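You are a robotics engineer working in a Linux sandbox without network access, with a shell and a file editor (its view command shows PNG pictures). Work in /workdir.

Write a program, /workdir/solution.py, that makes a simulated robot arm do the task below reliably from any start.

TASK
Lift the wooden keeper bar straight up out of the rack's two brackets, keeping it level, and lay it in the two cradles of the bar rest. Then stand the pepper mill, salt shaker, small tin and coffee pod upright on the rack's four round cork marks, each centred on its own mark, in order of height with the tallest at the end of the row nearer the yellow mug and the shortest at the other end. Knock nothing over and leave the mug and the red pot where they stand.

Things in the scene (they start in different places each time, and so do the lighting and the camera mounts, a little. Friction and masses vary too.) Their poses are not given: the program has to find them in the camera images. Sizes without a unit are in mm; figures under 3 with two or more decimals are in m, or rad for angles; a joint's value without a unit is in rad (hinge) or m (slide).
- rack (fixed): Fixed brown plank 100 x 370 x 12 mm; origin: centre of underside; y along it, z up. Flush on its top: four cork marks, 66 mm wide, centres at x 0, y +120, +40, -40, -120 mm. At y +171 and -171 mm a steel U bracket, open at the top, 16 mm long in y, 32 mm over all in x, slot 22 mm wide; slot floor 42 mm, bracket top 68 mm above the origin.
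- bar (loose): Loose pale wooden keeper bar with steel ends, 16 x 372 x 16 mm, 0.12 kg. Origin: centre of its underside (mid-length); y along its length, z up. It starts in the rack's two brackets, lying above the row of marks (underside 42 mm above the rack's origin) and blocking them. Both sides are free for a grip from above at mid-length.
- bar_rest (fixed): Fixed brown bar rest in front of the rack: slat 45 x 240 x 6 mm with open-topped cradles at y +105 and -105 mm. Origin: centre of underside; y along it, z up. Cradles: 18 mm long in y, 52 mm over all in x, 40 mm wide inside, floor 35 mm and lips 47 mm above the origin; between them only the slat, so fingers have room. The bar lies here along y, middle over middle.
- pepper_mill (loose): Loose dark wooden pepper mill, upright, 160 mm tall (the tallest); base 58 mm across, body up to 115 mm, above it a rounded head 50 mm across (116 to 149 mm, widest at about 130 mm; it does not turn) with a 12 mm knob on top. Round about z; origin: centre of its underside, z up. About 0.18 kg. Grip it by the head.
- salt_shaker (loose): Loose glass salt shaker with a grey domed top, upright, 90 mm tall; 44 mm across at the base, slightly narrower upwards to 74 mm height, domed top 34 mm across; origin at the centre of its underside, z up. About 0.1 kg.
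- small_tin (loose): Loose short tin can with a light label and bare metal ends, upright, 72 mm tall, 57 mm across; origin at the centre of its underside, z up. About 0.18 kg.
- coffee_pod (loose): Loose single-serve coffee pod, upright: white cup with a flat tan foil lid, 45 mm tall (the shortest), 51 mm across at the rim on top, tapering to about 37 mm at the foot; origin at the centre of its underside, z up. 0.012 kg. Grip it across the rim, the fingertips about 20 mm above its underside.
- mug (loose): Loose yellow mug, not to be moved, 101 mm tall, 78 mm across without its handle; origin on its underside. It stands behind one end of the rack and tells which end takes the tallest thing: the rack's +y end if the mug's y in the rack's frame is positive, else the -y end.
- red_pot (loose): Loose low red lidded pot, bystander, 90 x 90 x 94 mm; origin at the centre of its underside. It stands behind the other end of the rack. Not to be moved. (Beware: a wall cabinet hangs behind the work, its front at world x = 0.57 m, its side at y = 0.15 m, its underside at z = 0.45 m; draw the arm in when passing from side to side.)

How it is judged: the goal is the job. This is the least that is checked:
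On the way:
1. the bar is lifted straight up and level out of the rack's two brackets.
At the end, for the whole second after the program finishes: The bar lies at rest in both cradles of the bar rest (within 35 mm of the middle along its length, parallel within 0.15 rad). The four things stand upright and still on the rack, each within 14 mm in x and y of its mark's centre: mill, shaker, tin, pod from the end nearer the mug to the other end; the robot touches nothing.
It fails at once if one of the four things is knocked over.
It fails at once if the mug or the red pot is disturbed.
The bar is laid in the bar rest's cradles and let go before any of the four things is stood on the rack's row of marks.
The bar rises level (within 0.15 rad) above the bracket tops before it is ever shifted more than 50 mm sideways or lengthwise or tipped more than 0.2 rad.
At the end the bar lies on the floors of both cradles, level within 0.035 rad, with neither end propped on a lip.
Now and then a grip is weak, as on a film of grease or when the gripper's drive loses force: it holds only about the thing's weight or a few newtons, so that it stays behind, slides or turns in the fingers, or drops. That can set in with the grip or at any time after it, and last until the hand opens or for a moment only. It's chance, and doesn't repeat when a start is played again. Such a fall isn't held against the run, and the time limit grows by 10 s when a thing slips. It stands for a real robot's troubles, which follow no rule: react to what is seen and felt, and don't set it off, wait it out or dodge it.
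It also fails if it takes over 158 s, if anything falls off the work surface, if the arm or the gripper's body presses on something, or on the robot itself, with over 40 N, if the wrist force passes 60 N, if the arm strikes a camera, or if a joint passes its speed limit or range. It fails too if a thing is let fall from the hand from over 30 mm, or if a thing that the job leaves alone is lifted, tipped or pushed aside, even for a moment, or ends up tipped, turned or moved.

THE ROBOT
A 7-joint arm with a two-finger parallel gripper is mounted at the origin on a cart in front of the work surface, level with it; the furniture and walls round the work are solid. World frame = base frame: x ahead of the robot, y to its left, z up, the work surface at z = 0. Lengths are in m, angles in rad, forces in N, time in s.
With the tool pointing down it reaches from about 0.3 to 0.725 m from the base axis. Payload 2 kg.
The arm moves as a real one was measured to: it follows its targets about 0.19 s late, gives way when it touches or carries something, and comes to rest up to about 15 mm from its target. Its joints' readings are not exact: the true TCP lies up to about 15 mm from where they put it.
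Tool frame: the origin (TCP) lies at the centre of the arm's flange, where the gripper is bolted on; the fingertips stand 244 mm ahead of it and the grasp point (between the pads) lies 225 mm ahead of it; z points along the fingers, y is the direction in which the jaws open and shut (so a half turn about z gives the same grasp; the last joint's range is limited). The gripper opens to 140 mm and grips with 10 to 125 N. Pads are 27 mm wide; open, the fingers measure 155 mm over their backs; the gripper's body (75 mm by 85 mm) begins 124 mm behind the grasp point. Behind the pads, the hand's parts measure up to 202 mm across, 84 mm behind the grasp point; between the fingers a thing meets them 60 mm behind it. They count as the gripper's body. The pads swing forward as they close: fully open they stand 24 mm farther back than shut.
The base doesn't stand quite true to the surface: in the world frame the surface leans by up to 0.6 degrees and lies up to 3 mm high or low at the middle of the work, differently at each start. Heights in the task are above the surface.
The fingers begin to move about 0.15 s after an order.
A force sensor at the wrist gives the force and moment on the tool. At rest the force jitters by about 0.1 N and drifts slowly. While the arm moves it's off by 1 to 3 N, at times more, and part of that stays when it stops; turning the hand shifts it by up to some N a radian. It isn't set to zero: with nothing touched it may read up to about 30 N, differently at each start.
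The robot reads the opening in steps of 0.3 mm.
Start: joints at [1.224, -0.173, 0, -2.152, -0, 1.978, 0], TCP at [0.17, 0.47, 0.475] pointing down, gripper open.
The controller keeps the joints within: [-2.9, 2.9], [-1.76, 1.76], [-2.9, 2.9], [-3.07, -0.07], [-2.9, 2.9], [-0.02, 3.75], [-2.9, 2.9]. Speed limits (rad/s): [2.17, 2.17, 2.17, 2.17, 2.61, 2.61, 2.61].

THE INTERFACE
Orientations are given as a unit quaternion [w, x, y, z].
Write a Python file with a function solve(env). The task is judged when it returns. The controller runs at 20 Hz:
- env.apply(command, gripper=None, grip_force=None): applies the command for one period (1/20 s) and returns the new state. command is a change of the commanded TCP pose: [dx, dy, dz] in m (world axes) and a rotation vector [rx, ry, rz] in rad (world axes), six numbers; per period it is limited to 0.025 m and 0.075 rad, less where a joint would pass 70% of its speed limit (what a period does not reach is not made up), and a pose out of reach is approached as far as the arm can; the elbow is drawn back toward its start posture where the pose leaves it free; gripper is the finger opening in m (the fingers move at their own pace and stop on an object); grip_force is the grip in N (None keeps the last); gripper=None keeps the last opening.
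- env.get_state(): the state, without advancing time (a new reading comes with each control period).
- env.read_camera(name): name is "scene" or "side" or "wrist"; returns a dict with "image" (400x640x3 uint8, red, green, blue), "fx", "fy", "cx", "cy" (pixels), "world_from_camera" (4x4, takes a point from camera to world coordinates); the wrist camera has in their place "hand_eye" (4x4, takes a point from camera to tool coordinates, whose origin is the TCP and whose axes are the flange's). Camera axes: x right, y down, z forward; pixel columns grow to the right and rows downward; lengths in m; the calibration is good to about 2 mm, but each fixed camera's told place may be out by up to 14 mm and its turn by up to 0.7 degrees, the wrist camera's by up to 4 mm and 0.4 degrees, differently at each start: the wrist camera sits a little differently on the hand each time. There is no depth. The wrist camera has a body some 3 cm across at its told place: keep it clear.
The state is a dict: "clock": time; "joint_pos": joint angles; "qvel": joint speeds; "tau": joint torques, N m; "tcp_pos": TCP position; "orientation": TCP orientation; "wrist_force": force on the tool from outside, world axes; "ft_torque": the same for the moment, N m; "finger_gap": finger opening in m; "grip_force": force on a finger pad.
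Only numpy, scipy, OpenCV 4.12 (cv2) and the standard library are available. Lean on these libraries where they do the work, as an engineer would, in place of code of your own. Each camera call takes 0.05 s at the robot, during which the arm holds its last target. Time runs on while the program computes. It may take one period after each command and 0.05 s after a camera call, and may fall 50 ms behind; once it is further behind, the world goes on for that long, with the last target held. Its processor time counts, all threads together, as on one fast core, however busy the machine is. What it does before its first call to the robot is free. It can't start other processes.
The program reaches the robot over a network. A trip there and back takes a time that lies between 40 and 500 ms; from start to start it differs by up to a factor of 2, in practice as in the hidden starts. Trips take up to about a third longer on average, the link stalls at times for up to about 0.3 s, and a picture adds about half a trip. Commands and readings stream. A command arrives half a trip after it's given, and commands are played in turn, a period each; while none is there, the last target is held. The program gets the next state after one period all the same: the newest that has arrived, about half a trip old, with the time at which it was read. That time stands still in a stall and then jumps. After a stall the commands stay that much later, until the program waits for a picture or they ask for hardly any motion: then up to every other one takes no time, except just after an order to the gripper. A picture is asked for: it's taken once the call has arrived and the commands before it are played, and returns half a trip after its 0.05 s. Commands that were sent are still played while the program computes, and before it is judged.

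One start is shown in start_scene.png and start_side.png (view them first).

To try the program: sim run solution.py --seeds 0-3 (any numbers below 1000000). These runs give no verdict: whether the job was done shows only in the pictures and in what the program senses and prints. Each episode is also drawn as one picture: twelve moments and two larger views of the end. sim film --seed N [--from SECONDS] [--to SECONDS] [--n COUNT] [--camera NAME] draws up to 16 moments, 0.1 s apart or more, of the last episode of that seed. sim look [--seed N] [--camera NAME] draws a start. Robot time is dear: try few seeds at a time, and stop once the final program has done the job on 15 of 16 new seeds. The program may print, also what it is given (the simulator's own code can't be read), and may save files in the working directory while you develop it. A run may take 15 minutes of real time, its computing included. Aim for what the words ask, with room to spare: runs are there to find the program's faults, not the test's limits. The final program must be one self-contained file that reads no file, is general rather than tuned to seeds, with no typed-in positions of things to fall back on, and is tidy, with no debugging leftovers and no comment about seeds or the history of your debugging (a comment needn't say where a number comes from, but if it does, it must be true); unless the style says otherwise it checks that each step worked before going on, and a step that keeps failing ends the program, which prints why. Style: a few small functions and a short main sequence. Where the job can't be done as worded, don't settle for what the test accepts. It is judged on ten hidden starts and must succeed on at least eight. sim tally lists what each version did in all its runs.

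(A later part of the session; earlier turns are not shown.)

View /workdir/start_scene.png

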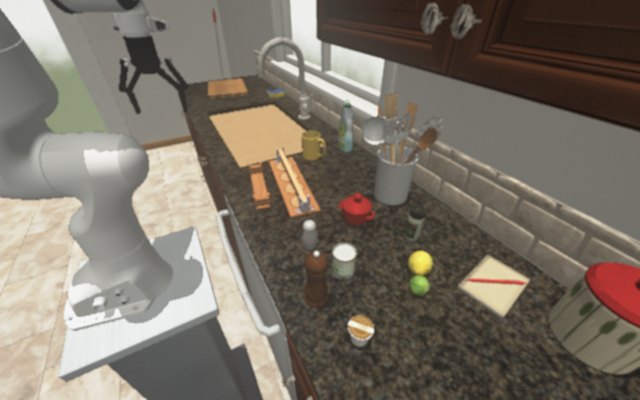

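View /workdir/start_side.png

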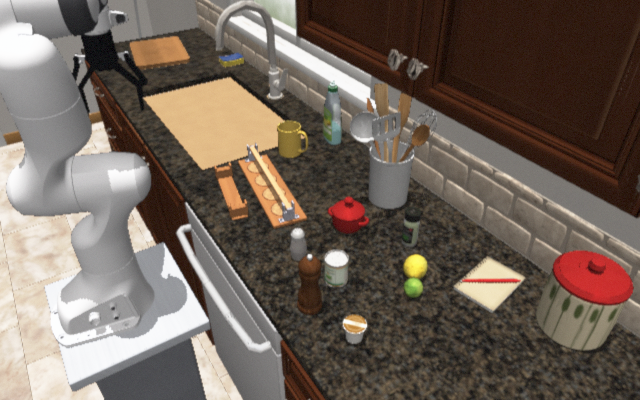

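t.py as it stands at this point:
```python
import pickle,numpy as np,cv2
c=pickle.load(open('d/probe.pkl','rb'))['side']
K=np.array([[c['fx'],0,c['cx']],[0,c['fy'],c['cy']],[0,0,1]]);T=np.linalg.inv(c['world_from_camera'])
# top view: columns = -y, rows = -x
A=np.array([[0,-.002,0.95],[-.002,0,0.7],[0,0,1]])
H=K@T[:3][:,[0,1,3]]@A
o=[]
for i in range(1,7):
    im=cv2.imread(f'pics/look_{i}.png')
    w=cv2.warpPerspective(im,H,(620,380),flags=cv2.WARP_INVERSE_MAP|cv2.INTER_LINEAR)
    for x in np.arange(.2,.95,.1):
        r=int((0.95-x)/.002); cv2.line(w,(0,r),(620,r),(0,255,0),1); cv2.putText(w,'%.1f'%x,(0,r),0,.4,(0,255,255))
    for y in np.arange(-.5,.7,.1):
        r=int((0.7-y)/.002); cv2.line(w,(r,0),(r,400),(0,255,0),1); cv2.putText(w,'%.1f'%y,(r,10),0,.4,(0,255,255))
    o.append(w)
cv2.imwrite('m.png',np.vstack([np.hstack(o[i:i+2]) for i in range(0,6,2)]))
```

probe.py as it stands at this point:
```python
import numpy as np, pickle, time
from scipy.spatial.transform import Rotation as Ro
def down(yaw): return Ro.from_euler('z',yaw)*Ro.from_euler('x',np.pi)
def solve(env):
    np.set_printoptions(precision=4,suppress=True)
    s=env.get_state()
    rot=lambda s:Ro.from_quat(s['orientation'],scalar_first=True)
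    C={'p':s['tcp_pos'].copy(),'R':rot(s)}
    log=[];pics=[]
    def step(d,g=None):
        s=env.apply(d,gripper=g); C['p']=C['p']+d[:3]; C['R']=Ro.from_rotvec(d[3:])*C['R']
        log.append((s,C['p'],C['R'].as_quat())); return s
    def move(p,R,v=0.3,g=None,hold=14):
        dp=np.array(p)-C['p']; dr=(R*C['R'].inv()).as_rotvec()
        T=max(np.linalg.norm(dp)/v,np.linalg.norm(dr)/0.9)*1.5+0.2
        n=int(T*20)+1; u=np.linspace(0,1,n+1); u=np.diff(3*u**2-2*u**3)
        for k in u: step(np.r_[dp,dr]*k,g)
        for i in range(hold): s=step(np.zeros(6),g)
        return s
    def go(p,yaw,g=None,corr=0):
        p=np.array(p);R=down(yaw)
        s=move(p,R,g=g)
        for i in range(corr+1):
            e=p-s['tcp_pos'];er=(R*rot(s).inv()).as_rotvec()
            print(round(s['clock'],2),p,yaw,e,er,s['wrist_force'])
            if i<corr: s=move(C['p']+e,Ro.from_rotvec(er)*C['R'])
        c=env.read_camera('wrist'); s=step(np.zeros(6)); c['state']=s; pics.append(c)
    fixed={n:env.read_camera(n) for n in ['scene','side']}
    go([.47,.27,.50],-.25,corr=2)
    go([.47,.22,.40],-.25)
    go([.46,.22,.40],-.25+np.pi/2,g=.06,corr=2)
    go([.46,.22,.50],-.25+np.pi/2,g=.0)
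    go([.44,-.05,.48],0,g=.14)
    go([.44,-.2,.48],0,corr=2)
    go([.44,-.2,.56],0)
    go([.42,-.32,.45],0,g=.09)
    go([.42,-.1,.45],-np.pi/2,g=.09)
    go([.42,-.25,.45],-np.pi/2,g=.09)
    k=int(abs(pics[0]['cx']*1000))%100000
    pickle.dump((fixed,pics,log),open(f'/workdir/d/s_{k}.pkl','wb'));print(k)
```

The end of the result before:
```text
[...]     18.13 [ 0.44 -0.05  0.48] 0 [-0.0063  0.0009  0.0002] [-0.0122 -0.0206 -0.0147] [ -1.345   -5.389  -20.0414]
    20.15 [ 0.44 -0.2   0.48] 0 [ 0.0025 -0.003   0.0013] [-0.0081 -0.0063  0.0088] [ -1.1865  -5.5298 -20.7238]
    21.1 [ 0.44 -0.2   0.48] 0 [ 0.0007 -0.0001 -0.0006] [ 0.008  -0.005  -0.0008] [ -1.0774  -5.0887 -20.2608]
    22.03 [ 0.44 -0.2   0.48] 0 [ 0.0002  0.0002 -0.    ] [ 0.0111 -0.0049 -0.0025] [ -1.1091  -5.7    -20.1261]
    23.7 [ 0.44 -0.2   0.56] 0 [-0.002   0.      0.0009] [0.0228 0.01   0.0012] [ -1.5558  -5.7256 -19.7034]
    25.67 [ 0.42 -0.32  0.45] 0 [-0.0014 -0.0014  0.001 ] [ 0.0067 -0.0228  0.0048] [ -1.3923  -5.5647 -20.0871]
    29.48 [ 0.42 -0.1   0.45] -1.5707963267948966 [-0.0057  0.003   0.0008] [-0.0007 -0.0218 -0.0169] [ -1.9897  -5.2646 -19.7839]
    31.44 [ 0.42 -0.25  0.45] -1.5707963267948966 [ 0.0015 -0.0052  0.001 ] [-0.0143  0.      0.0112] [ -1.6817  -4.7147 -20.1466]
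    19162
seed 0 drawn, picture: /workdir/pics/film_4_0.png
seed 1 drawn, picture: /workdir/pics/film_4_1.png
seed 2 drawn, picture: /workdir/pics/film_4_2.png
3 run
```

```bash
cd /workdir; ls d; python3 -c "
import cv2,numpy as np,pickle
f,p,l=pickle.load(open('d/s_19162.pkl','rb'))
I=[c['image'][...,::-1] for c in p]
print(p[0]['hand_eye'])
cv2.imwrite('m.png',np.vstack([np.hstack(I[i:i+2]) for i in range(0,10,2)]))"
```

View /workdir/m.png

```text
probe.pkl
s_19162.pkl
[[ 5.44545009e-04  9.73900549e-01  2.26974499e-01 -7.68431145e-02]
 [-9.99999018e-01  2.37307180e-04  1.38090791e-03 -9.53012724e-03]
 [ 1.29100429e-03 -2.26975029e-01  9.73899723e-01  2.04273234e-02]
 [ 0.00000000e+00  0.00000000e+00  0.00000000e+00  1.00000000e+00]]
```

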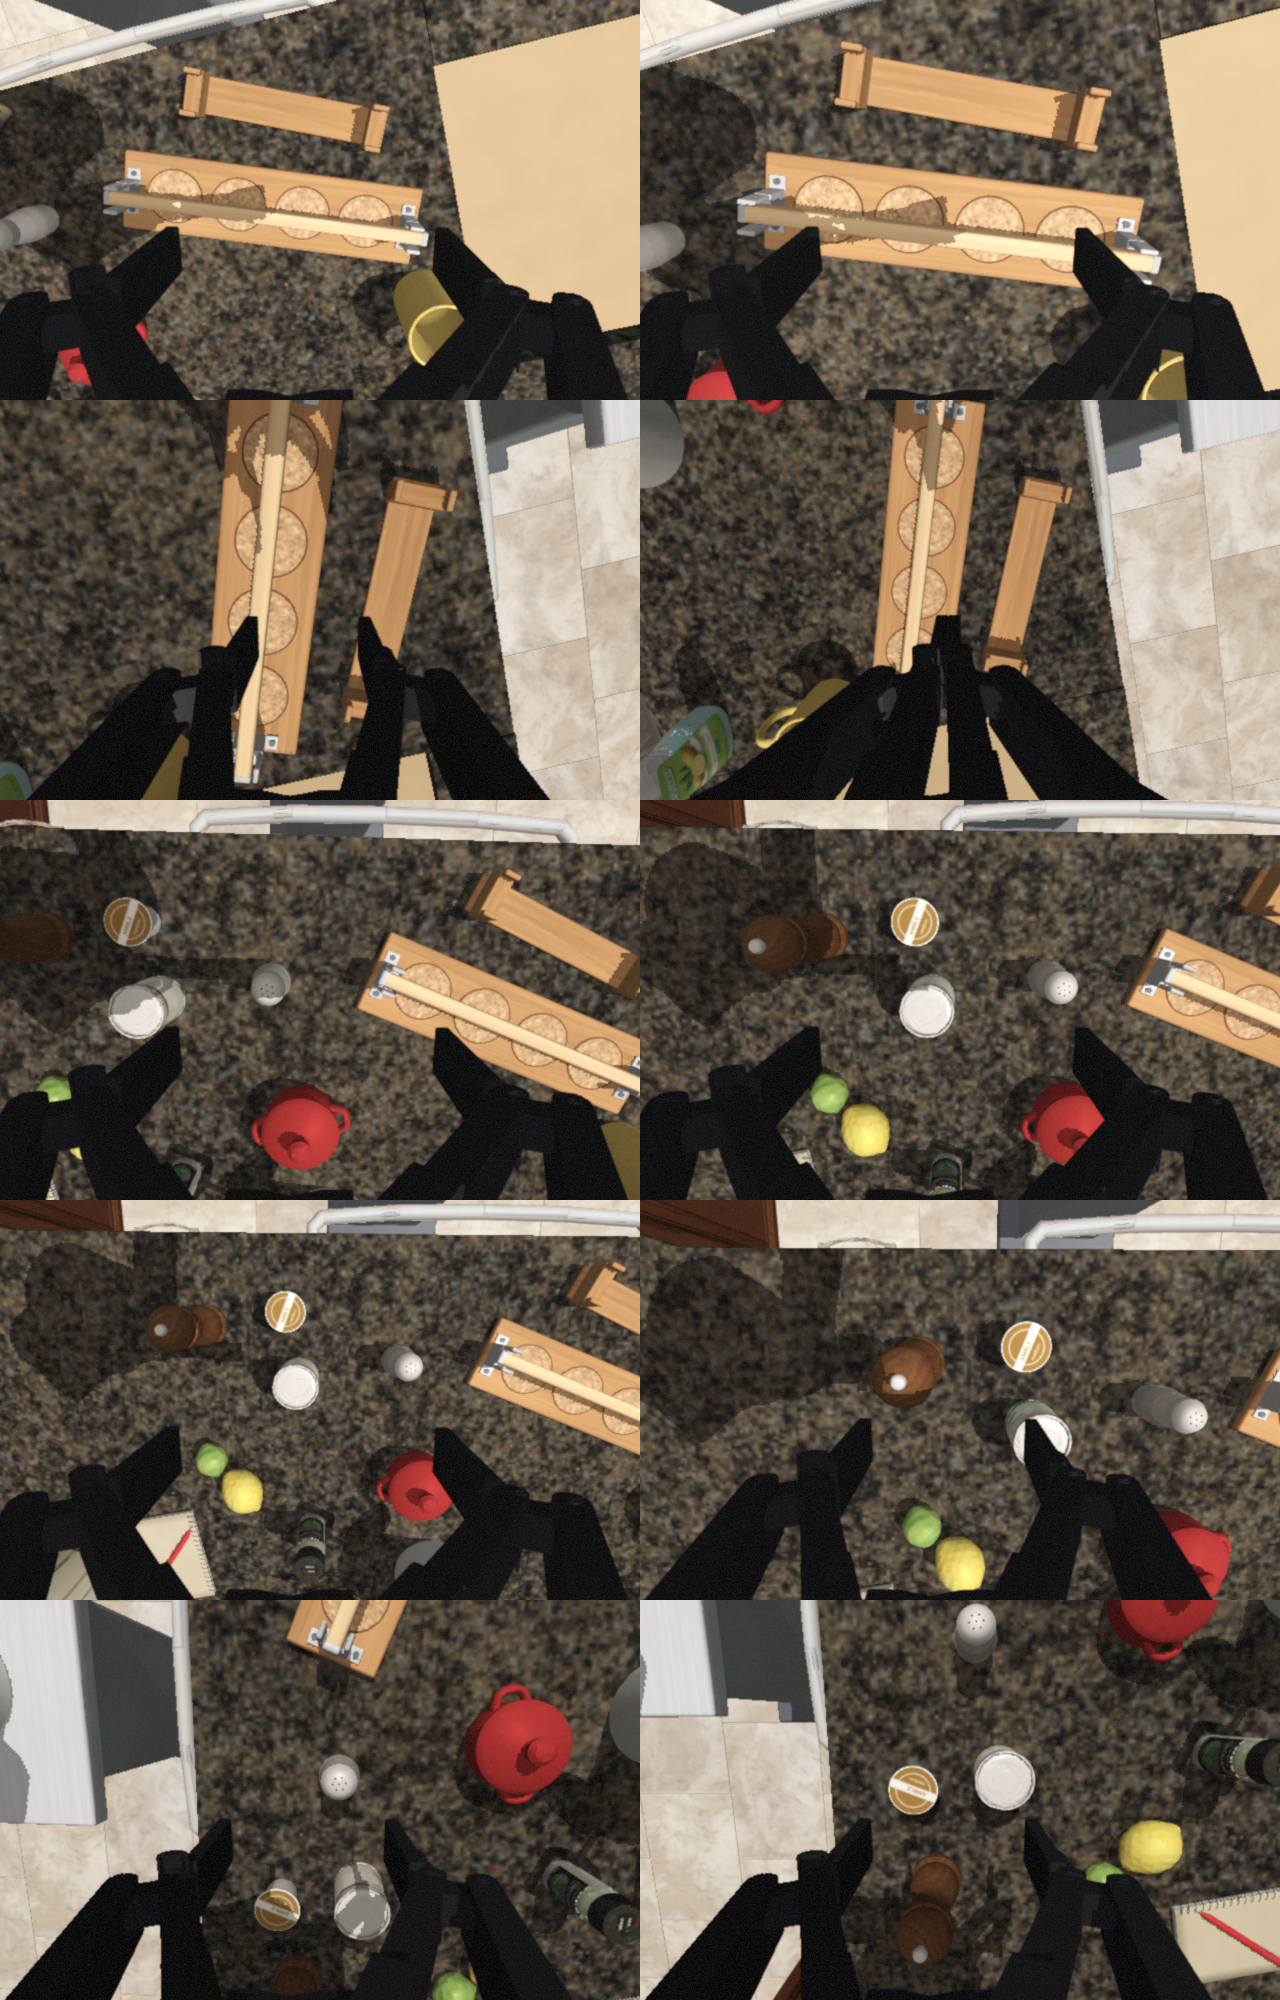

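```bash
cd /workdir; cat > t.py <<'E'
import pickle,numpy as np,cv2
from scipy.spatial.transform import Rotation as Ro
np.set_printoptions(precision=1,suppress=True,linewidth=200)
f,p,l=pickle.load(open('d/s_19162.pkl','rb'))
g=lambda p,R:p+R.apply([0,0,.225])
M=np.array([g(s['tcp_pos'],Ro.from_quat(s['orientation'],scalar_first=True)) for s,_,_ in l])
C=np.array([g(p,Ro.from_quat(q)) for _,p,q in l])
for i in list(range(40,150,2))+list(range(255,290,2)): print(i,round(l[i][0]['clock'],2),C[i]*1e3,M[i]*1e3,(C[i-6]-M[i])*1e3,l[i][0]['wrist_force'],np.abs(l[i][0]['qvel']).max().round(3))
big=[cv2.resize(p[i]['image'][a:a+160,b:b+320,::-1],None,fx=4,fy=4,interpolation=cv2.INTER_CUBIC) for i,a,b in[(7,100,210),(1,30,80),(5,80,80)]]
cv2.imwrite('m.png',np.vstack(big))
E
python3 t.py
```

View /workdir/m.png

```text
40 2.41 [426.3 299.3 271.5] [391.5 323.2 267.9] [-6.6  3.8  0.2] [ -2.1  -4.3 -19.8] 0.385
42 2.51 [437.8 291.6 272.4] [405.7 313.3 269.1] [-6.   3.8  0.2] [ -0.6  -5.9 -19.5] 0.366
44 2.59 [447.8 284.8 273.2] [416.9 305.6 269.7] [-3.4  2.2  0.7] [ -1.   -5.3 -19.6] 0.347
46 2.71 [456.2 279.2 273.9] [431.5 295.6 270.4] [-5.2  3.6  1. ] [ -1.2  -4.8 -20.9] 0.312
48 2.8 [462.8 274.8 274.4] [441.8 288.7 271. ] [-4.   2.9  1.4] [ -2.   -5.9 -21.9] 0.277
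50 2.91 [467.3 271.8 274.8] [452.2 281.6 271.6] [-4.4  3.2  1.6] [ -2.1  -4.9 -21.2] 0.23
52 3.01 [469.7 270.2 275. ] [460.1 276.4 272.1] [-3.9  2.9  1.8] [ -1.6  -6.2 -20. ] 0.185
54 3.11 [470. 270. 275.] [466.2 272.3 272.4] [-3.5  2.5  2. ] [ -0.8  -5.5 -20. ] 0.129
56 3.21 [470. 270. 275.] [470.4 269.6 272.6] [-3.   2.2  2.2] [ -1.3  -6.5 -20.1] 0.07
58 3.31 [470. 270. 275.] [472.5 268.3 272.5] [-2.8  1.9  2.4] [ -0.8  -6.5 -19.8] 0.047
60 3.41 [470. 270. 275.] [473.1 268.3 272.5] [-3.1  1.7  2.5] [ -1.   -5.5 -19.9] 0.058
62 3.51 [470. 270. 275.] [472.9 268.7 272.5] [-2.9  1.3  2.5] [ -0.9  -5.7 -19.7] 0.065
64 3.61 [470. 270. 275.] [472.7 269.1 272.6] [-2.7  0.9  2.4] [ -1.4  -5.9 -19.6] 0.064
66 3.71 [470. 270. 275.] [472.7 269.2 272.7] [-2.7  0.8  2.3] [ -1.3  -5.6 -19.6] 0.061
68 3.79 [469.7 270.1 275.2] [472.7 269.1 272.7] [-2.7  0.9  2.3] [ -1.2  -5.8 -19.8] 0.059
70 3.89 [468.3 270.6 276.5] [472.8 268.9 272.8] [-2.8  1.1  2.2] [ -1.2  -5.6 -19.6] 0.059
72 4.01 [467.3 270.9 277.4] [472.3 268.4 272.9] [-2.3  1.6  2.1] [ -0.5  -5.4 -20.1] 0.075
74 4.1 [467.3 270.9 277.4] [470.9 267.8 273.5] [-1.2  2.3  1.7] [ -1.1  -6.2 -20.1] 0.133
76 4.21 [467.3 270.9 277.4] [470.  267.8 274.8] [-1.7  2.8  1.8] [ -1.8  -5.3 -19.5] 0.069
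78 4.31 [467.3 270.9 277.4] [470.2 268.3 275.4] [-2.9  2.6  1.9] [ -1.2  -5.6 -19.7] 0.051
80 4.41 [467.3 270.9 277.4] [470.5 268.5 275.5] [-3.2  2.4  1.9] [ -1.2  -5.5 -19.6] 0.048
82 4.5 [467.3 270.9 277.4] [470.7 268.5 275.2] [-3.4  2.5  2.1] [ -1.2  -5.  -19.5] 0.045
84 4.61 [467.3 270.9 277.4] [470.9 268.3 275. ] [-3.6  2.6  2.4] [ -1.   -5.6 -19.5] 0.044
86 4.7 [467.3 270.9 277.4] [470.9 268.2 275. ] [-3.6  2.7  2.4] [ -1.2  -5.5 -19.4] 0.042
88 4.73 [467.  271.6 277.4] [470.9 268.2 275. ] [-3.6  2.8  2.4] [ -0.8  -5.3 -19.4] 0.042
90 4.9 [466.5 272.5 277.4] [471.  268.1 275. ] [-3.7  2.8  2.3] [ -1.1  -5.4 -19.8] 0.038
92 5.01 [466.4 272.7 277.4] [471.  268.1 275.1] [-3.7  2.8  2.3] [ -0.9  -5.6 -19.7] 0.02
94 5.09 [466.4 272.7 277.4] [471.  268.1 275.1] [-4.   3.5  2.3] [ -0.9  -5.4 -19.7] 0.022
96 5.21 [466.4 272.7 277.4] [470.8 268.4 275.1] [-4.3  4.2  2.3] [ -1.1  -5.7 -19.8] 0.032
98 5.3 [466.4 272.7 277.4] [470.7 268.7 275.1] [-4.3  4.   2.3] [ -1.3  -5.3 -19.9] 0.032
100 5.41 [466.4 272.7 277.4] [470.6 268.8 275.2] [-4.2  3.9  2.3] [ -1.3  -5.2 -19.6] 0.034
102 5.51 [466.4 272.7 277.4] [470.6 268.9 275.2] [-4.2  3.9  2.3] [ -1.5  -5.5 -19.5] 0.034
104 5.61 [466.4 272.7 277.4] [470.6 268.8 275.2] [-4.2  3.9  2.3] [ -1.3  -5.5 -19.7] 0.03
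106 5.97 [466.4 272.7 277.4] [470.6 268.8 275.1] [-4.2  3.9  2.3] [ -1.4  -5.5 -19.6] 0.021
108 6.07 [466.5 270.5 273. ] [470.6 268.8 275.1] [-4.2  3.9  2.3] [ -1.4  -5.4 -19.4] 0.01
110 6.17 [466.9 264.5 261.4] [470.7 268.7 275.1] [-4.3  4.   2.4] [ -1.4  -5.4 -19.4] 0.017
112 6.26 [467.5 256.  245. ] [470.9 268.  274.2] [-4.5  4.7  3.2] [ -1.1  -5.9 -18.9] 0.033
114 6.37 [468.2 246.4 226.2] [469.9 263.9 269. ] [-3.4  6.5  4.1] [ -1.8  -3.6 -19.1] 0.151
116 6.47 [468.9 236.7 207.4] [469.9 258.3 257.8] [-3.   6.2  3.6] [ -1.   -3.9 -18.4] 0.365
118 6.57 [469.4 228.2 191. ] [471.2 251.  240.6] [-3.7  5.   4.4] [  0.1  -5.1 -20.4] 0.511
120 6.66 [469.8 222.3 179.4] [472.  242.8 222. ] [-3.8  3.6  4.2] [ -2.5  -6.9 -21.5] 0.537
122 6.76 [470. 220. 175.] [472.1 233.2 202.3] [-3.3  3.5  5.1] [  0.5  -5.5 -20.8] 0.476
124 6.86 [470. 220. 175.] [471.4 224.8 186.2] [-2.   3.4  4.8] [ -0.4  -5.9 -20.6] 0.33
126 6.96 [470. 220. 175.] [470.1 219.3 176.6] [-0.2  2.9  2.8] [ -1.2  -5.9 -21.1] 0.153
128 7.07 [470. 220. 175.] [469.2 217.4 173.5] [0.8 2.6 1.5] [ -1.6  -6.  -20.5] 0.016
130 7.17 [470. 220. 175.] [469.6 217.6 173.5] [0.4 2.4 1.5] [ -1.4  -5.6 -20. ] 0.011
132 7.26 [470. 220. 175.] [469.8 217.7 173.6] [0.2 2.3 1.4] [ -1.8  -5.7 -19.8] 0.005
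134 7.36 [470. 220. 175.] [469.8 217.8 173.6] [0.2 2.2 1.4] [ -1.9  -5.3 -19.9] 0.013
136 7.46 [470. 220. 175.] [469.7 218.  173.6] [0.3 2.  1.4] [ -1.7  -5.2 -19.8] 0.022
138 7.71 [470. 220. 175.] [469.7 218.  173.6] [0.3 2.  1.4] [ -2.   -5.4 -20.1] 0.013
140 7.81 [469.9 220.  175. ] [469.8 218.  173.6] [0.2 2.  1.4] [ -1.8  -5.5 -20.1] 0.013
142 7.91 [469.8 220.  175. ] [469.8 218.  173.6] [0.2 2.  1.4] [ -1.9  -5.5 -20.3] 0.038
144 8.01 [469.6 220.  175. ] [469.8 218.  173.6] [0.2 2.  1.4] [ -1.7  -5.5 -19.9] 0.115
146 8.11 [469.3 220.  175. ] [469.8 218.1 173.6] [0.1 1.9 1.4] [ -0.9  -5.4 -19.3] 0.206
148 8.2 [469. 220. 175.] [469.8 218.1 173.6] [0.  1.9 1.4] [ -1.4  -5.7 -19.8] 0.291
255 13.79 [458.6 220.8 236.1] [462.3 219.8 181.3] [-5.6  2.1  0.3] [ -0.4  -6.  -21.3] 0.123
257 13.9 [459.3 220.4 255.4] [463.  220.  195.3] [-5.8  1.5  0.4] [ -0.1  -4.8 -20.4] 0.464
259 14.0 [459.8 220.1 269.5] [463.4 220.1 215.6] [-5.5  1.1 -0.5] [ -1.5  -6.2 -20.4] 0.581
261 14.09 [460. 220. 275.] [464.  220.2 236.5] [-5.4  0.6 -0.4] [  1.6  -5.7 -19.4] 0.548
263 14.19 [460. 220. 275.] [464.7 220.4 257. ] [-5.4 -0.  -1.6] [ -1.   -5.4 -17.7] 0.399
265 14.29 [460. 220. 275.] [465.6 220.8 270.3] [-5.8 -0.6 -0.7] [ -0.2  -4.5 -19.4] 0.166
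267 14.39 [460. 220. 275.] [466.2 221.1 274.8] [-6.2 -1.1  0.2] [ -0.   -5.4 -19.3] 0.024
269 14.5 [460. 220. 275.] [465.9 221.  274.7] [-5.9 -1.   0.3] [ -0.5  -5.4 -20.1] 0.015
271 14.6 [460. 220. 275.] [465.7 220.9 274.6] [-5.7 -0.9  0.4] [ -0.4  -5.  -19.9] 0.007
273 14.7 [460. 220. 275.] [465.6 220.8 274.6] [-5.6 -0.8  0.4] [ -0.3  -5.  -20. ] 0.005
275 14.79 [460. 220. 275.] [465.6 220.8 274.6] [-5.6 -0.8  0.4] [ -0.5  -5.3 -20. ] 0.004
277 15.04 [460.  219.7 275. ] [465.6 220.8 274.6] [-5.6 -0.8  0.4] [ -0.4  -5.1 -19.9] 0.004
279 15.14 [459.8 217.1 274.8] [465.6 220.7 274.6] [-5.6 -0.7  0.4] [ -0.2  -4.9 -20. ] 0.003
281 15.24 [459.4 212.1 274.4] [465.7 220.5 274.6] [-5.7 -0.5  0.4] [ -0.7  -4.8 -20. ] 0.011
283 15.33 [458.9 205.  273.9] [466.  219.4 274.5] [-6.   0.2  0.5] [ -0.9  -4.2 -19.6] 0.041
285 15.44 [458.2 196.  273.2] [466.9 216.1 274.3] [-7.2  0.9  0.4] [ -0.4  -4.6 -19.3] 0.117
287 15.54 [457.4 185.3 272.4] [468.4 211.2 273.5] [-8.9  1.   0.9] [ -1.1  -4.9 -20.1] 0.203
289 15.64 [456.5 173.1 271.5] [469.4 204.1 271.8] [-10.5   0.9   2.1] [ -0.3  -5.  -19.3] 0.269
```

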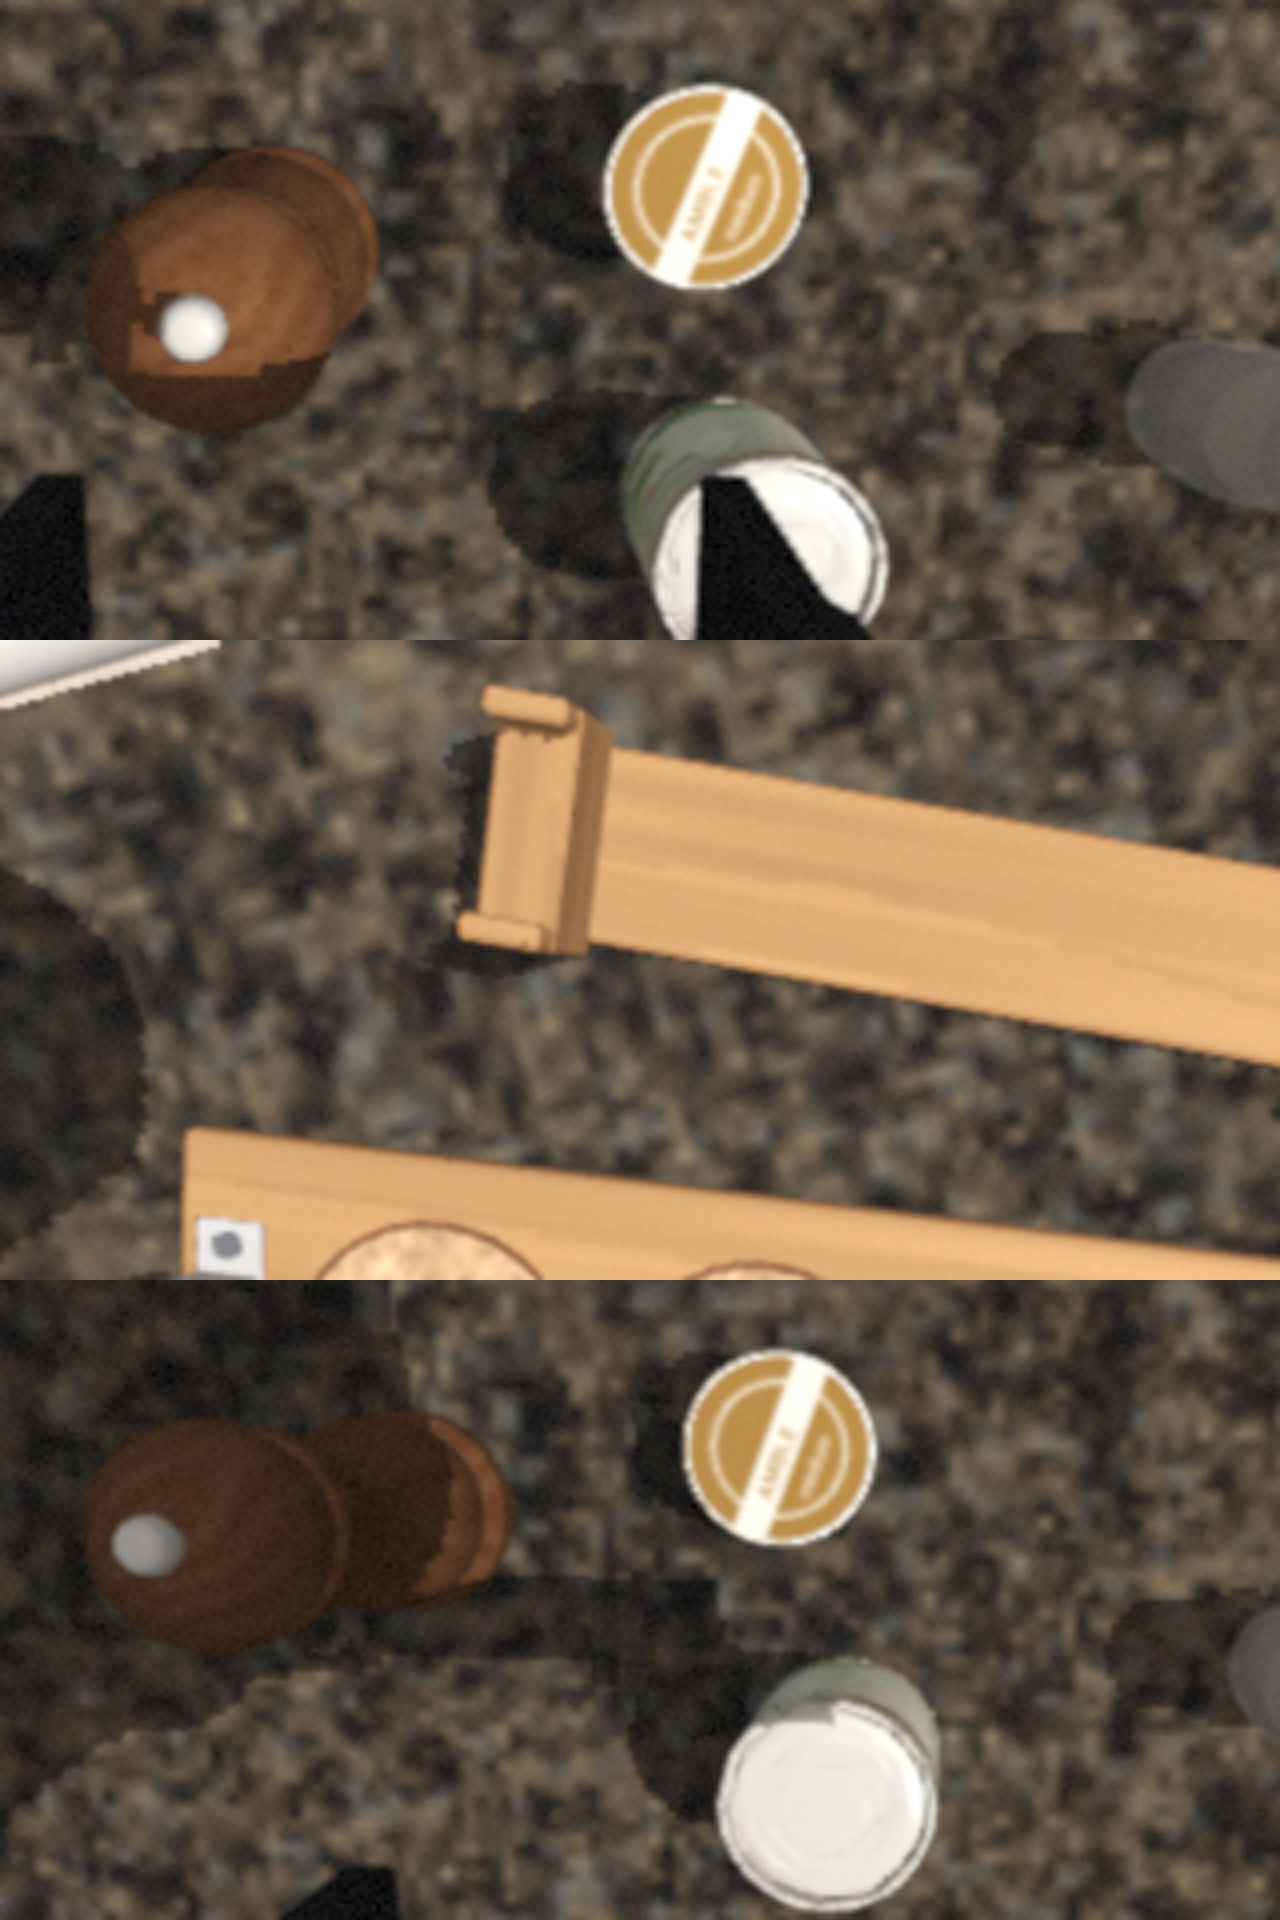

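```bash
cd /workdir; rm pics/look_*; for s in $(seq 10 33); do sim look --seed $s --camera side; done > looks.txt; cat > t.py <<'E'
import pickle,numpy as np,cv2
F=[l.split()[1] for l in open('looks.txt')]
I=[cv2.imread(f)[100:360,190:470] for f in F]
for i,im in enumerate(I): cv2.putText(im,str(i+10),(5,250),0,.7,(0,255,0),2)
cv2.imwrite('m.png',np.vstack([np.hstack(I[i:i+6]) for i in range(0,24,6)]))
f,p,l=pickle.load(open('d/s_19162.pkl','rb'))
o=[]
for i in (0,2,4,9):
    im=cv2.GaussianBlur(p[i]['image'].astype('f4'),(0,0),1)+3
    L=np.log(im); a=L[...,0]-L[...,1]; b=L[...,1]-L[...,2]
    o.append(np.hstack([cv2.applyColorMap(np.clip((x+.1)/.8*255,0,255).astype('u1'),cv2.COLORMAP_TURBO) for x in(a,b)]))
cv2.imwrite('m2.png',np.vstack(o))
E
python3 t.py
```

View /workdir/m.png

View /workdir/m2.png

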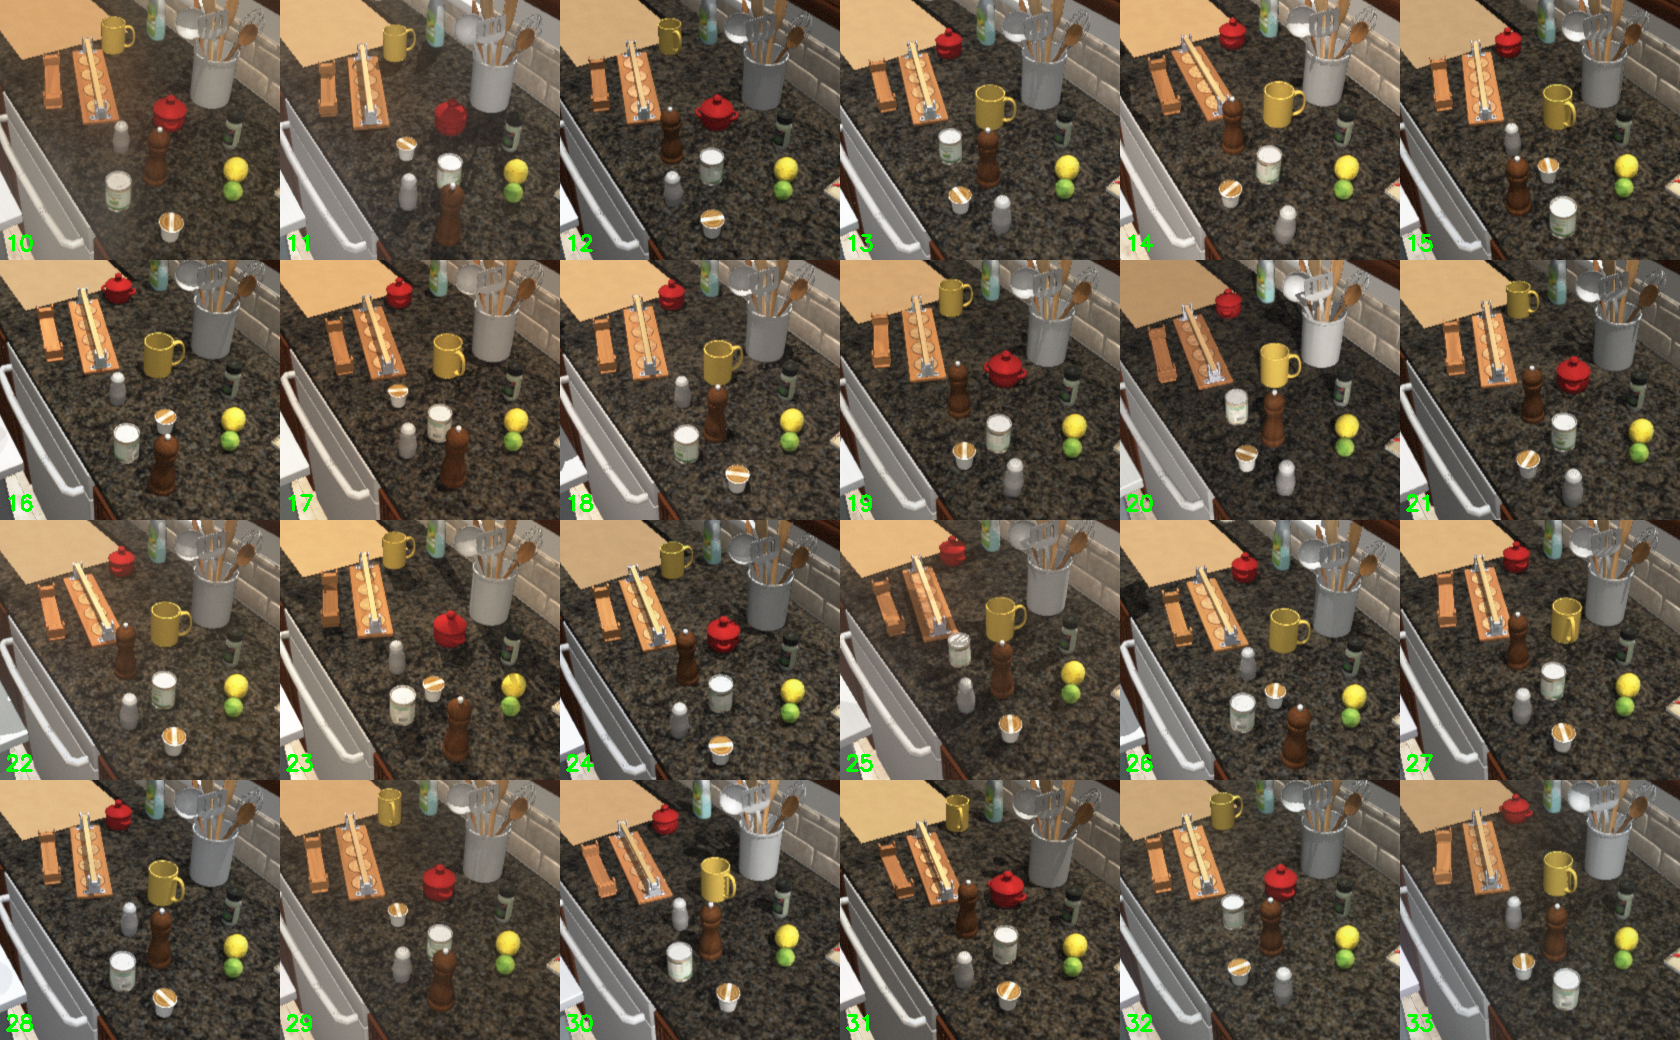

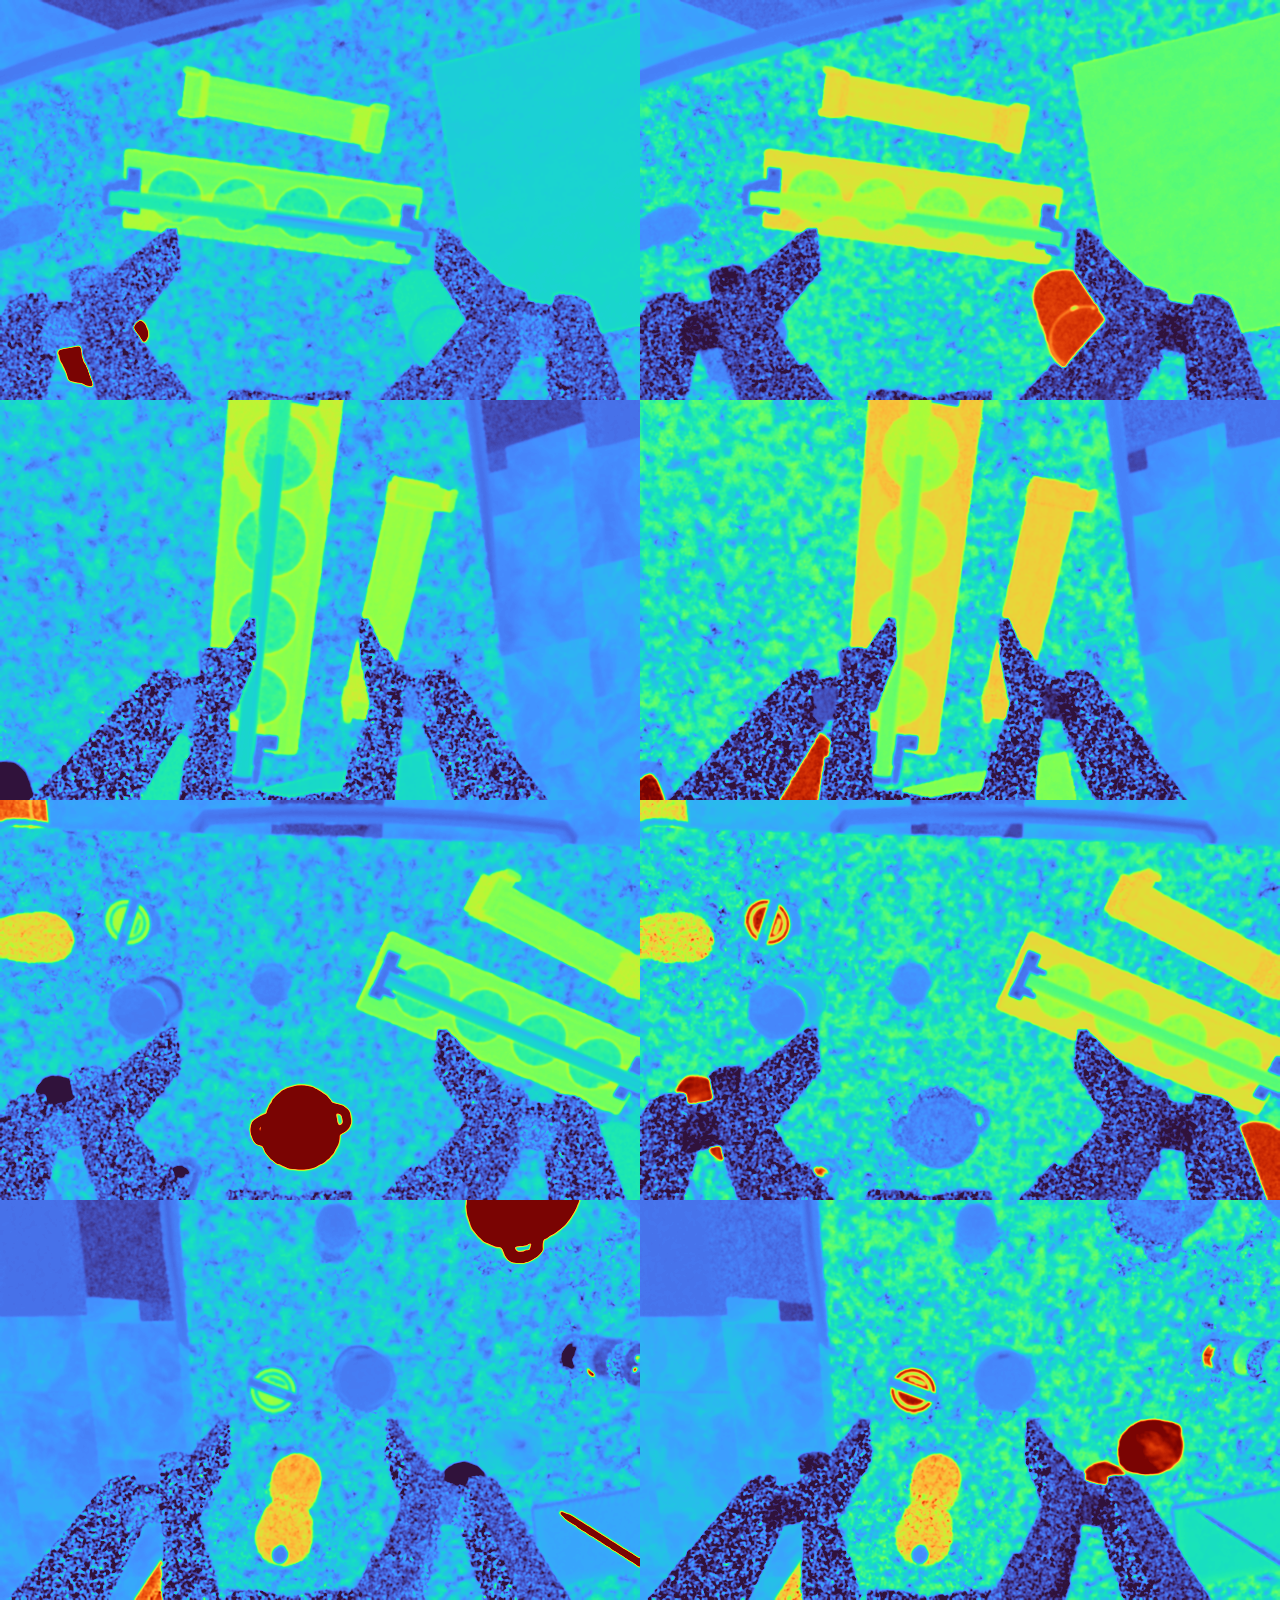

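```bash
cd /workdir; rm pics/look_*; for s in $(seq 10 45); do sim look --seed $s --camera wrist; done > looks.txt; cat > t.py <<'E'
import pickle,numpy as np,cv2
F=[l.split()[1] for l in open('looks.txt')]
I=[cv2.imread(f) for f in F]
for i,im in enumerate(I): print(i+10,'finger',np.median(im[340:390,110:130].reshape(-1,3),0)[::-1],np.median(im[310:340,470:500].reshape(-1,3),0)[::-1],im[310:340,470:500].std().round(1),'granite',im[10:150,110:170].reshape(-1,3).mean(0)[::-1].round(),'floor',im[100:200,400:600].reshape(-1,3).mean(0)[::-1].round())
I=[cv2.resize(i,(320,200),interpolation=cv2.INTER_AREA) for i in I]
for i,im in enumerate(I): cv2.putText(im,str(i+10),(250,30),0,.7,(0,155,0),2)
cv2.imwrite('m.png',np.vstack([np.hstack(I[i:i+6]) for i in range(0,36,6)]))
E
python3 t.py
```

View /workdir/m.png

```text
10 finger [16. 15. 16.] [16. 16. 16.] 5.4 granite [60. 54. 45.] floor [198. 182. 161.]
11 finger [17. 17. 18.] [17. 17. 18.] 5.0 granite [61. 55. 48.] floor [211. 195. 178.]
12 finger [13. 13. 16.] [13. 14. 16.] 5.5 granite [66. 61. 54.] floor [207. 197. 187.]
13 finger [28. 25. 22.] [37. 34. 32.] 8.5 granite [67. 61. 54.] floor [209. 197. 182.]
14 finger [15. 13. 15.] [50. 44. 39.] 6.0 granite [54. 49. 43.] floor [195. 180. 161.]
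15 finger [36. 29. 23.] [36. 33. 32.] 3.9 granite [70. 63. 55.] floor [191. 181. 172.]
16 finger [33. 27. 23.] [48. 45. 43.] 4.7 granite [65. 59. 51.] floor [196. 187. 177.]
17 finger [15. 15. 17.] [15. 15. 17.] 5.2 granite [64. 57. 47.] floor [206. 198. 174.]
18 finger [14. 14. 15.] [14. 14. 15.] 5.5 granite [61. 55. 47.] floor [197. 180. 159.]
19 finger [16. 16. 17.] [15. 16. 17.] 5.2 granite [64. 58. 51.] floor [210. 197. 180.]
20 finger [26. 23. 22.] [35. 33. 35.] 3.1 granite [61. 56. 49.] floor [190. 175. 158.]
21 finger [17. 16. 18.] [13.5 12.  14. ] 5.6 granite [64. 58. 51.] floor [209. 198. 183.]
22 finger [12. 12. 13.] [12. 12. 13.] 5.7 granite [68. 61. 52.] floor [192. 184. 176.]
23 finger [18. 17. 18.] [19. 18. 20.] 4.9 granite [64. 57. 48.] floor [214. 195. 171.]
24 finger [11. 12. 12.] [13. 13. 14.] 5.9 granite [71. 65. 57.] floor [198. 188. 179.]
25 finger [14. 14. 15.] [17. 17. 18.] 5.1 granite [58. 53. 46.] floor [206. 192. 172.]
26 finger [15. 15. 17.] [15. 15. 17.] 5.4 granite [58. 54. 48.] floor [208. 197. 184.]
27 finger [21. 21. 23.] [15. 15. 16.] 5.1 granite [63. 57. 50.] floor [208. 197. 185.]
28 finger [16. 16. 18.] [16. 15. 17.] 5.2 granite [63. 58. 52.] floor [208. 197. 186.]
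29 finger [12. 12. 13.] [14. 13. 14.] 5.5 granite [55. 49. 42.] floor [191. 176. 156.]
30 finger [23. 23. 27.] [16. 16. 18.] 5.5 granite [58. 55. 49.] floor [206. 195. 181.]
31 finger [16. 16. 17.] [11. 12. 13.] 12.0 granite [60. 53. 45.] floor [198. 189. 172.]
32 finger [13.  13.5 15. ] [13. 13. 15.] 5.5 granite [75. 70. 62.] floor [207. 197. 186.]
33 finger [22. 22. 24.] [17. 18. 18.] 6.4 granite [66. 61. 53.] floor [204. 192. 179.]
34 finger [16. 16. 17.] [15. 15. 15.] 5.5 granite [70. 62. 52.] floor [203. 195. 181.]
35 finger [12. 11. 12.] [12. 11. 12.] 5.7 granite [56. 50. 43.] floor [192. 183. 163.]
36 finger [27. 24. 22.] [16. 15. 16.] 5.3 granite [75. 66. 56.] floor [206. 198. 189.]
37 finger [12. 12. 13.] [12. 13. 14.] 5.8 granite [62. 56. 49.] floor [190. 181. 170.]
38 finger [16. 14. 15.] [45. 42. 40.] 4.4 granite [75. 68. 59.] floor [204. 196. 186.]
39 finger [16. 16. 17.] [15. 15. 16.] 5.1 granite [56. 51. 44.] floor [201. 192. 183.]
40 finger [13. 13. 15.] [15. 14. 16.] 5.2 granite [69. 63. 54.] floor [208. 197. 181.]
41 finger [16. 17. 18.] [17. 17. 18.] 5.2 granite [64. 59. 51.] floor [207. 193. 175.]
42 finger [36. 30. 25.] [35. 33. 32.] 4.3 granite [66. 60. 54.] floor [207. 198. 188.]
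43 finger [12. 11. 12.] [12. 11. 13.] 5.7 granite [60. 53. 43.] floor [187. 180. 164.]
44 finger [15. 14. 15.] [15. 14. 15.] 5.5 granite [59. 53. 45.] floor [201. 188. 169.]
45 finger [16. 17. 18.] [16. 17. 18.] 5.2 granite [57. 52. 44.] floor [203. 188. 168.]
```

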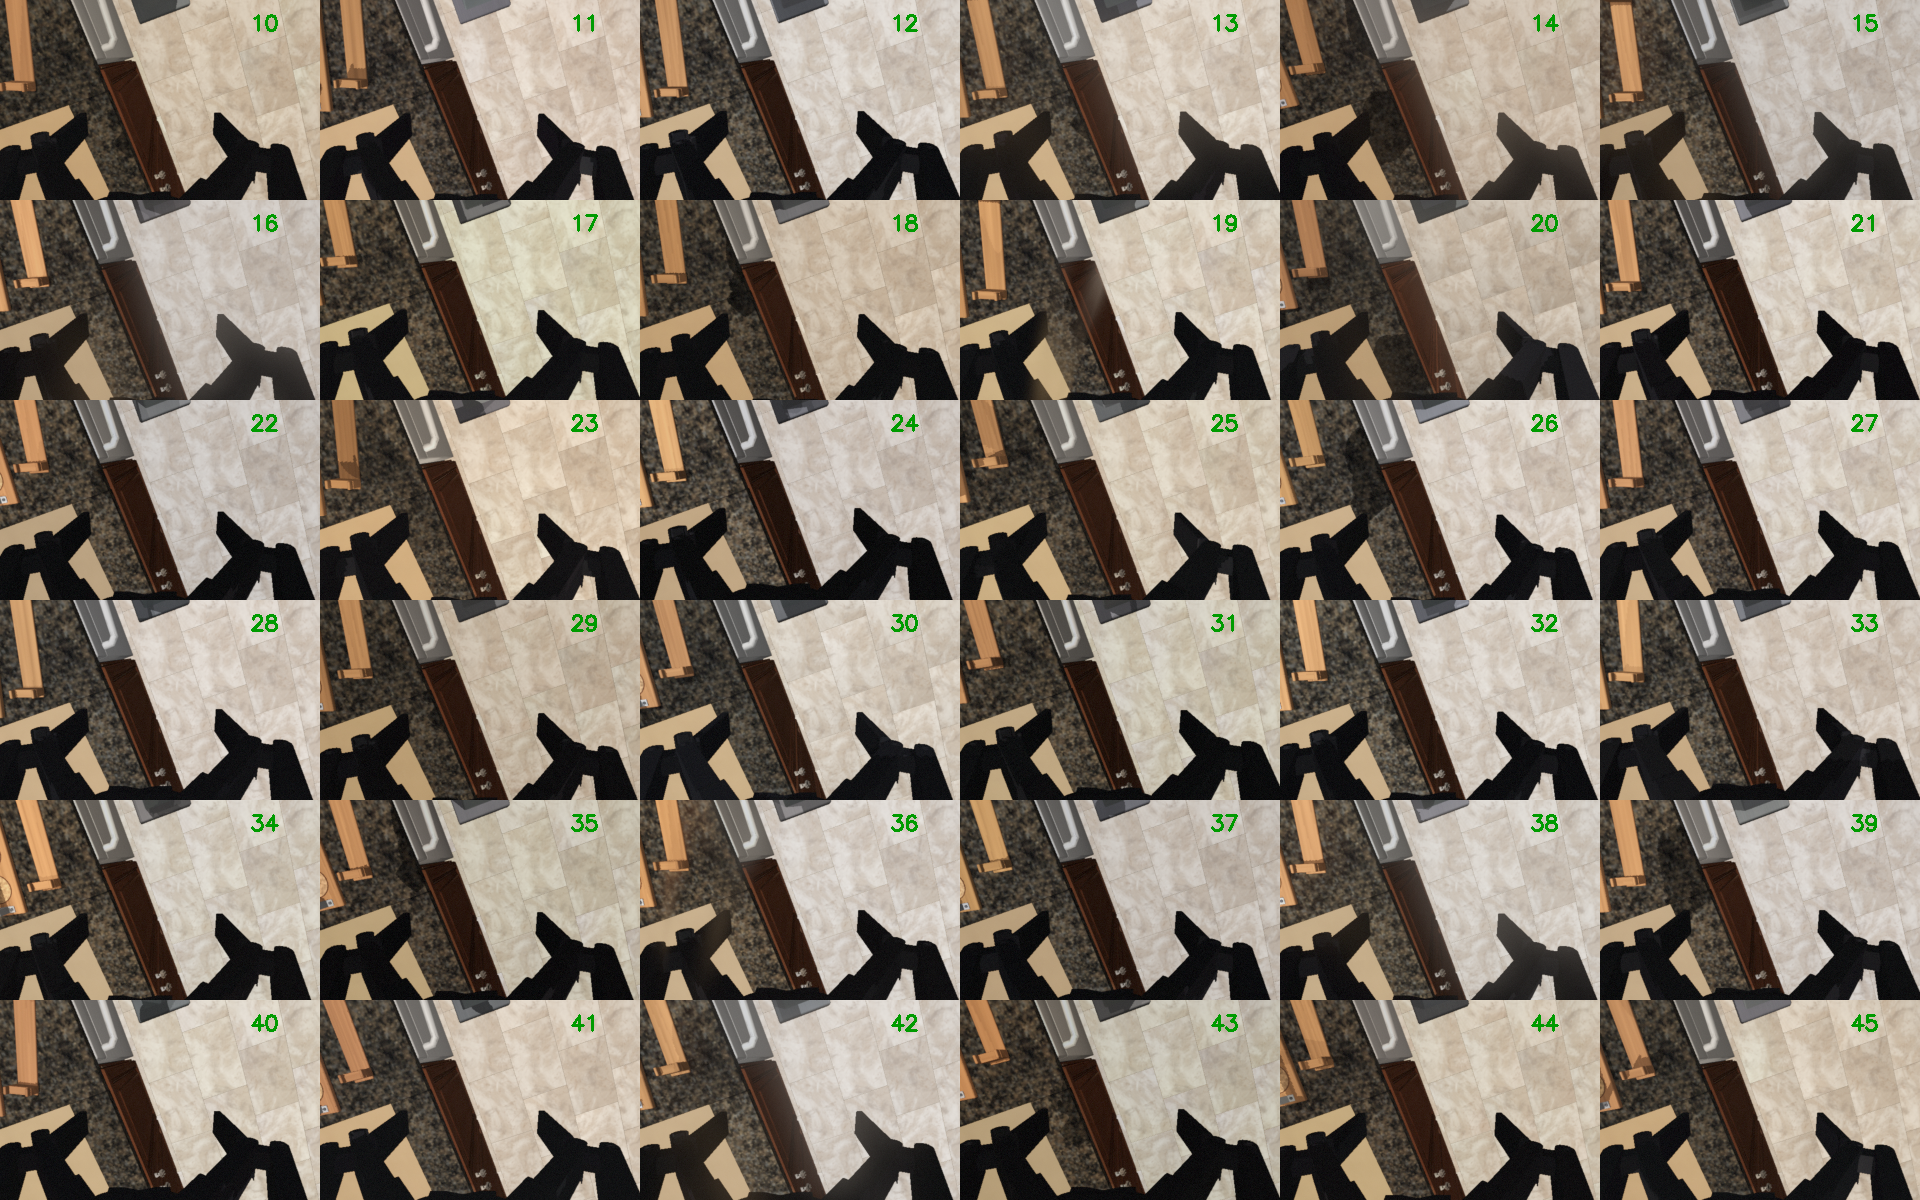

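```bash
cd /workdir; python3 - <<'E'
s=open('probe.py').read()
i=s.index("    go([.47,.27,.50]")
s=s[:i]+'''    go([.11,.47,.475],1.22,g=0.0)
    go([.47,.25,.52],-.25)
    go([.45,-.05,.52],0)
    go([.45,-.27,.52],0)
    go([.42,-.2,.44],1.3,g=.085)
    go([.48,.22,.38],1.3,g=.085)
    import os
    k=len(os.listdir('/workdir/d'))
    k='%d'%(abs(s['wrist_force'][0])*1000)
    pickle.dump((fixed,pics,log),open(f'/workdir/d/v_{k}.pkl','wb'));print(k)
'''
open('probe.py','w').write(s)
E
sim run probe.py --seeds 14,17,20,36 | grep -v '\['; ls d
```

```text
seed 14: ran (18.52 s)
  peaks (forces smoothed over 0.04 s; joint_speed as a share of its limit): {'wrist_N': 1.42, 'joint_speed': 0.28}
  printed:
    9024
seed 17: ran (18.64 s)
  peaks (forces smoothed over 0.04 s; joint_speed as a share of its limit): {'wrist_N': 1.64, 'joint_speed': 0.28}
  printed:
    18285
seed 20: ran (18.48 s)
  peaks (forces smoothed over 0.04 s; joint_speed as a share of its limit): {'wrist_N': 2.37, 'joint_speed': 0.28}
  printed:
    15556
seed 36: ran (18.52 s)
  peaks (forces smoothed over 0.04 s; joint_speed as a share of its limit): {'wrist_N': 1.4, 'joint_speed': 0.28}
  printed:
    11662
seed 14 drawn, picture: /workdir/pics/film_8_14.png
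seed 17 drawn, picture: /workdir/pics/film_8_17.png
seed 20 drawn, picture: /workdir/pics/film_8_20.png
seed 36 drawn, picture: /workdir/pics/film_8_36.png
4 run
probe.pkl
s_19162.pkl
v_11662.pkl
v_15556.pkl
v_18285.pkl
v_9024.pkl
```

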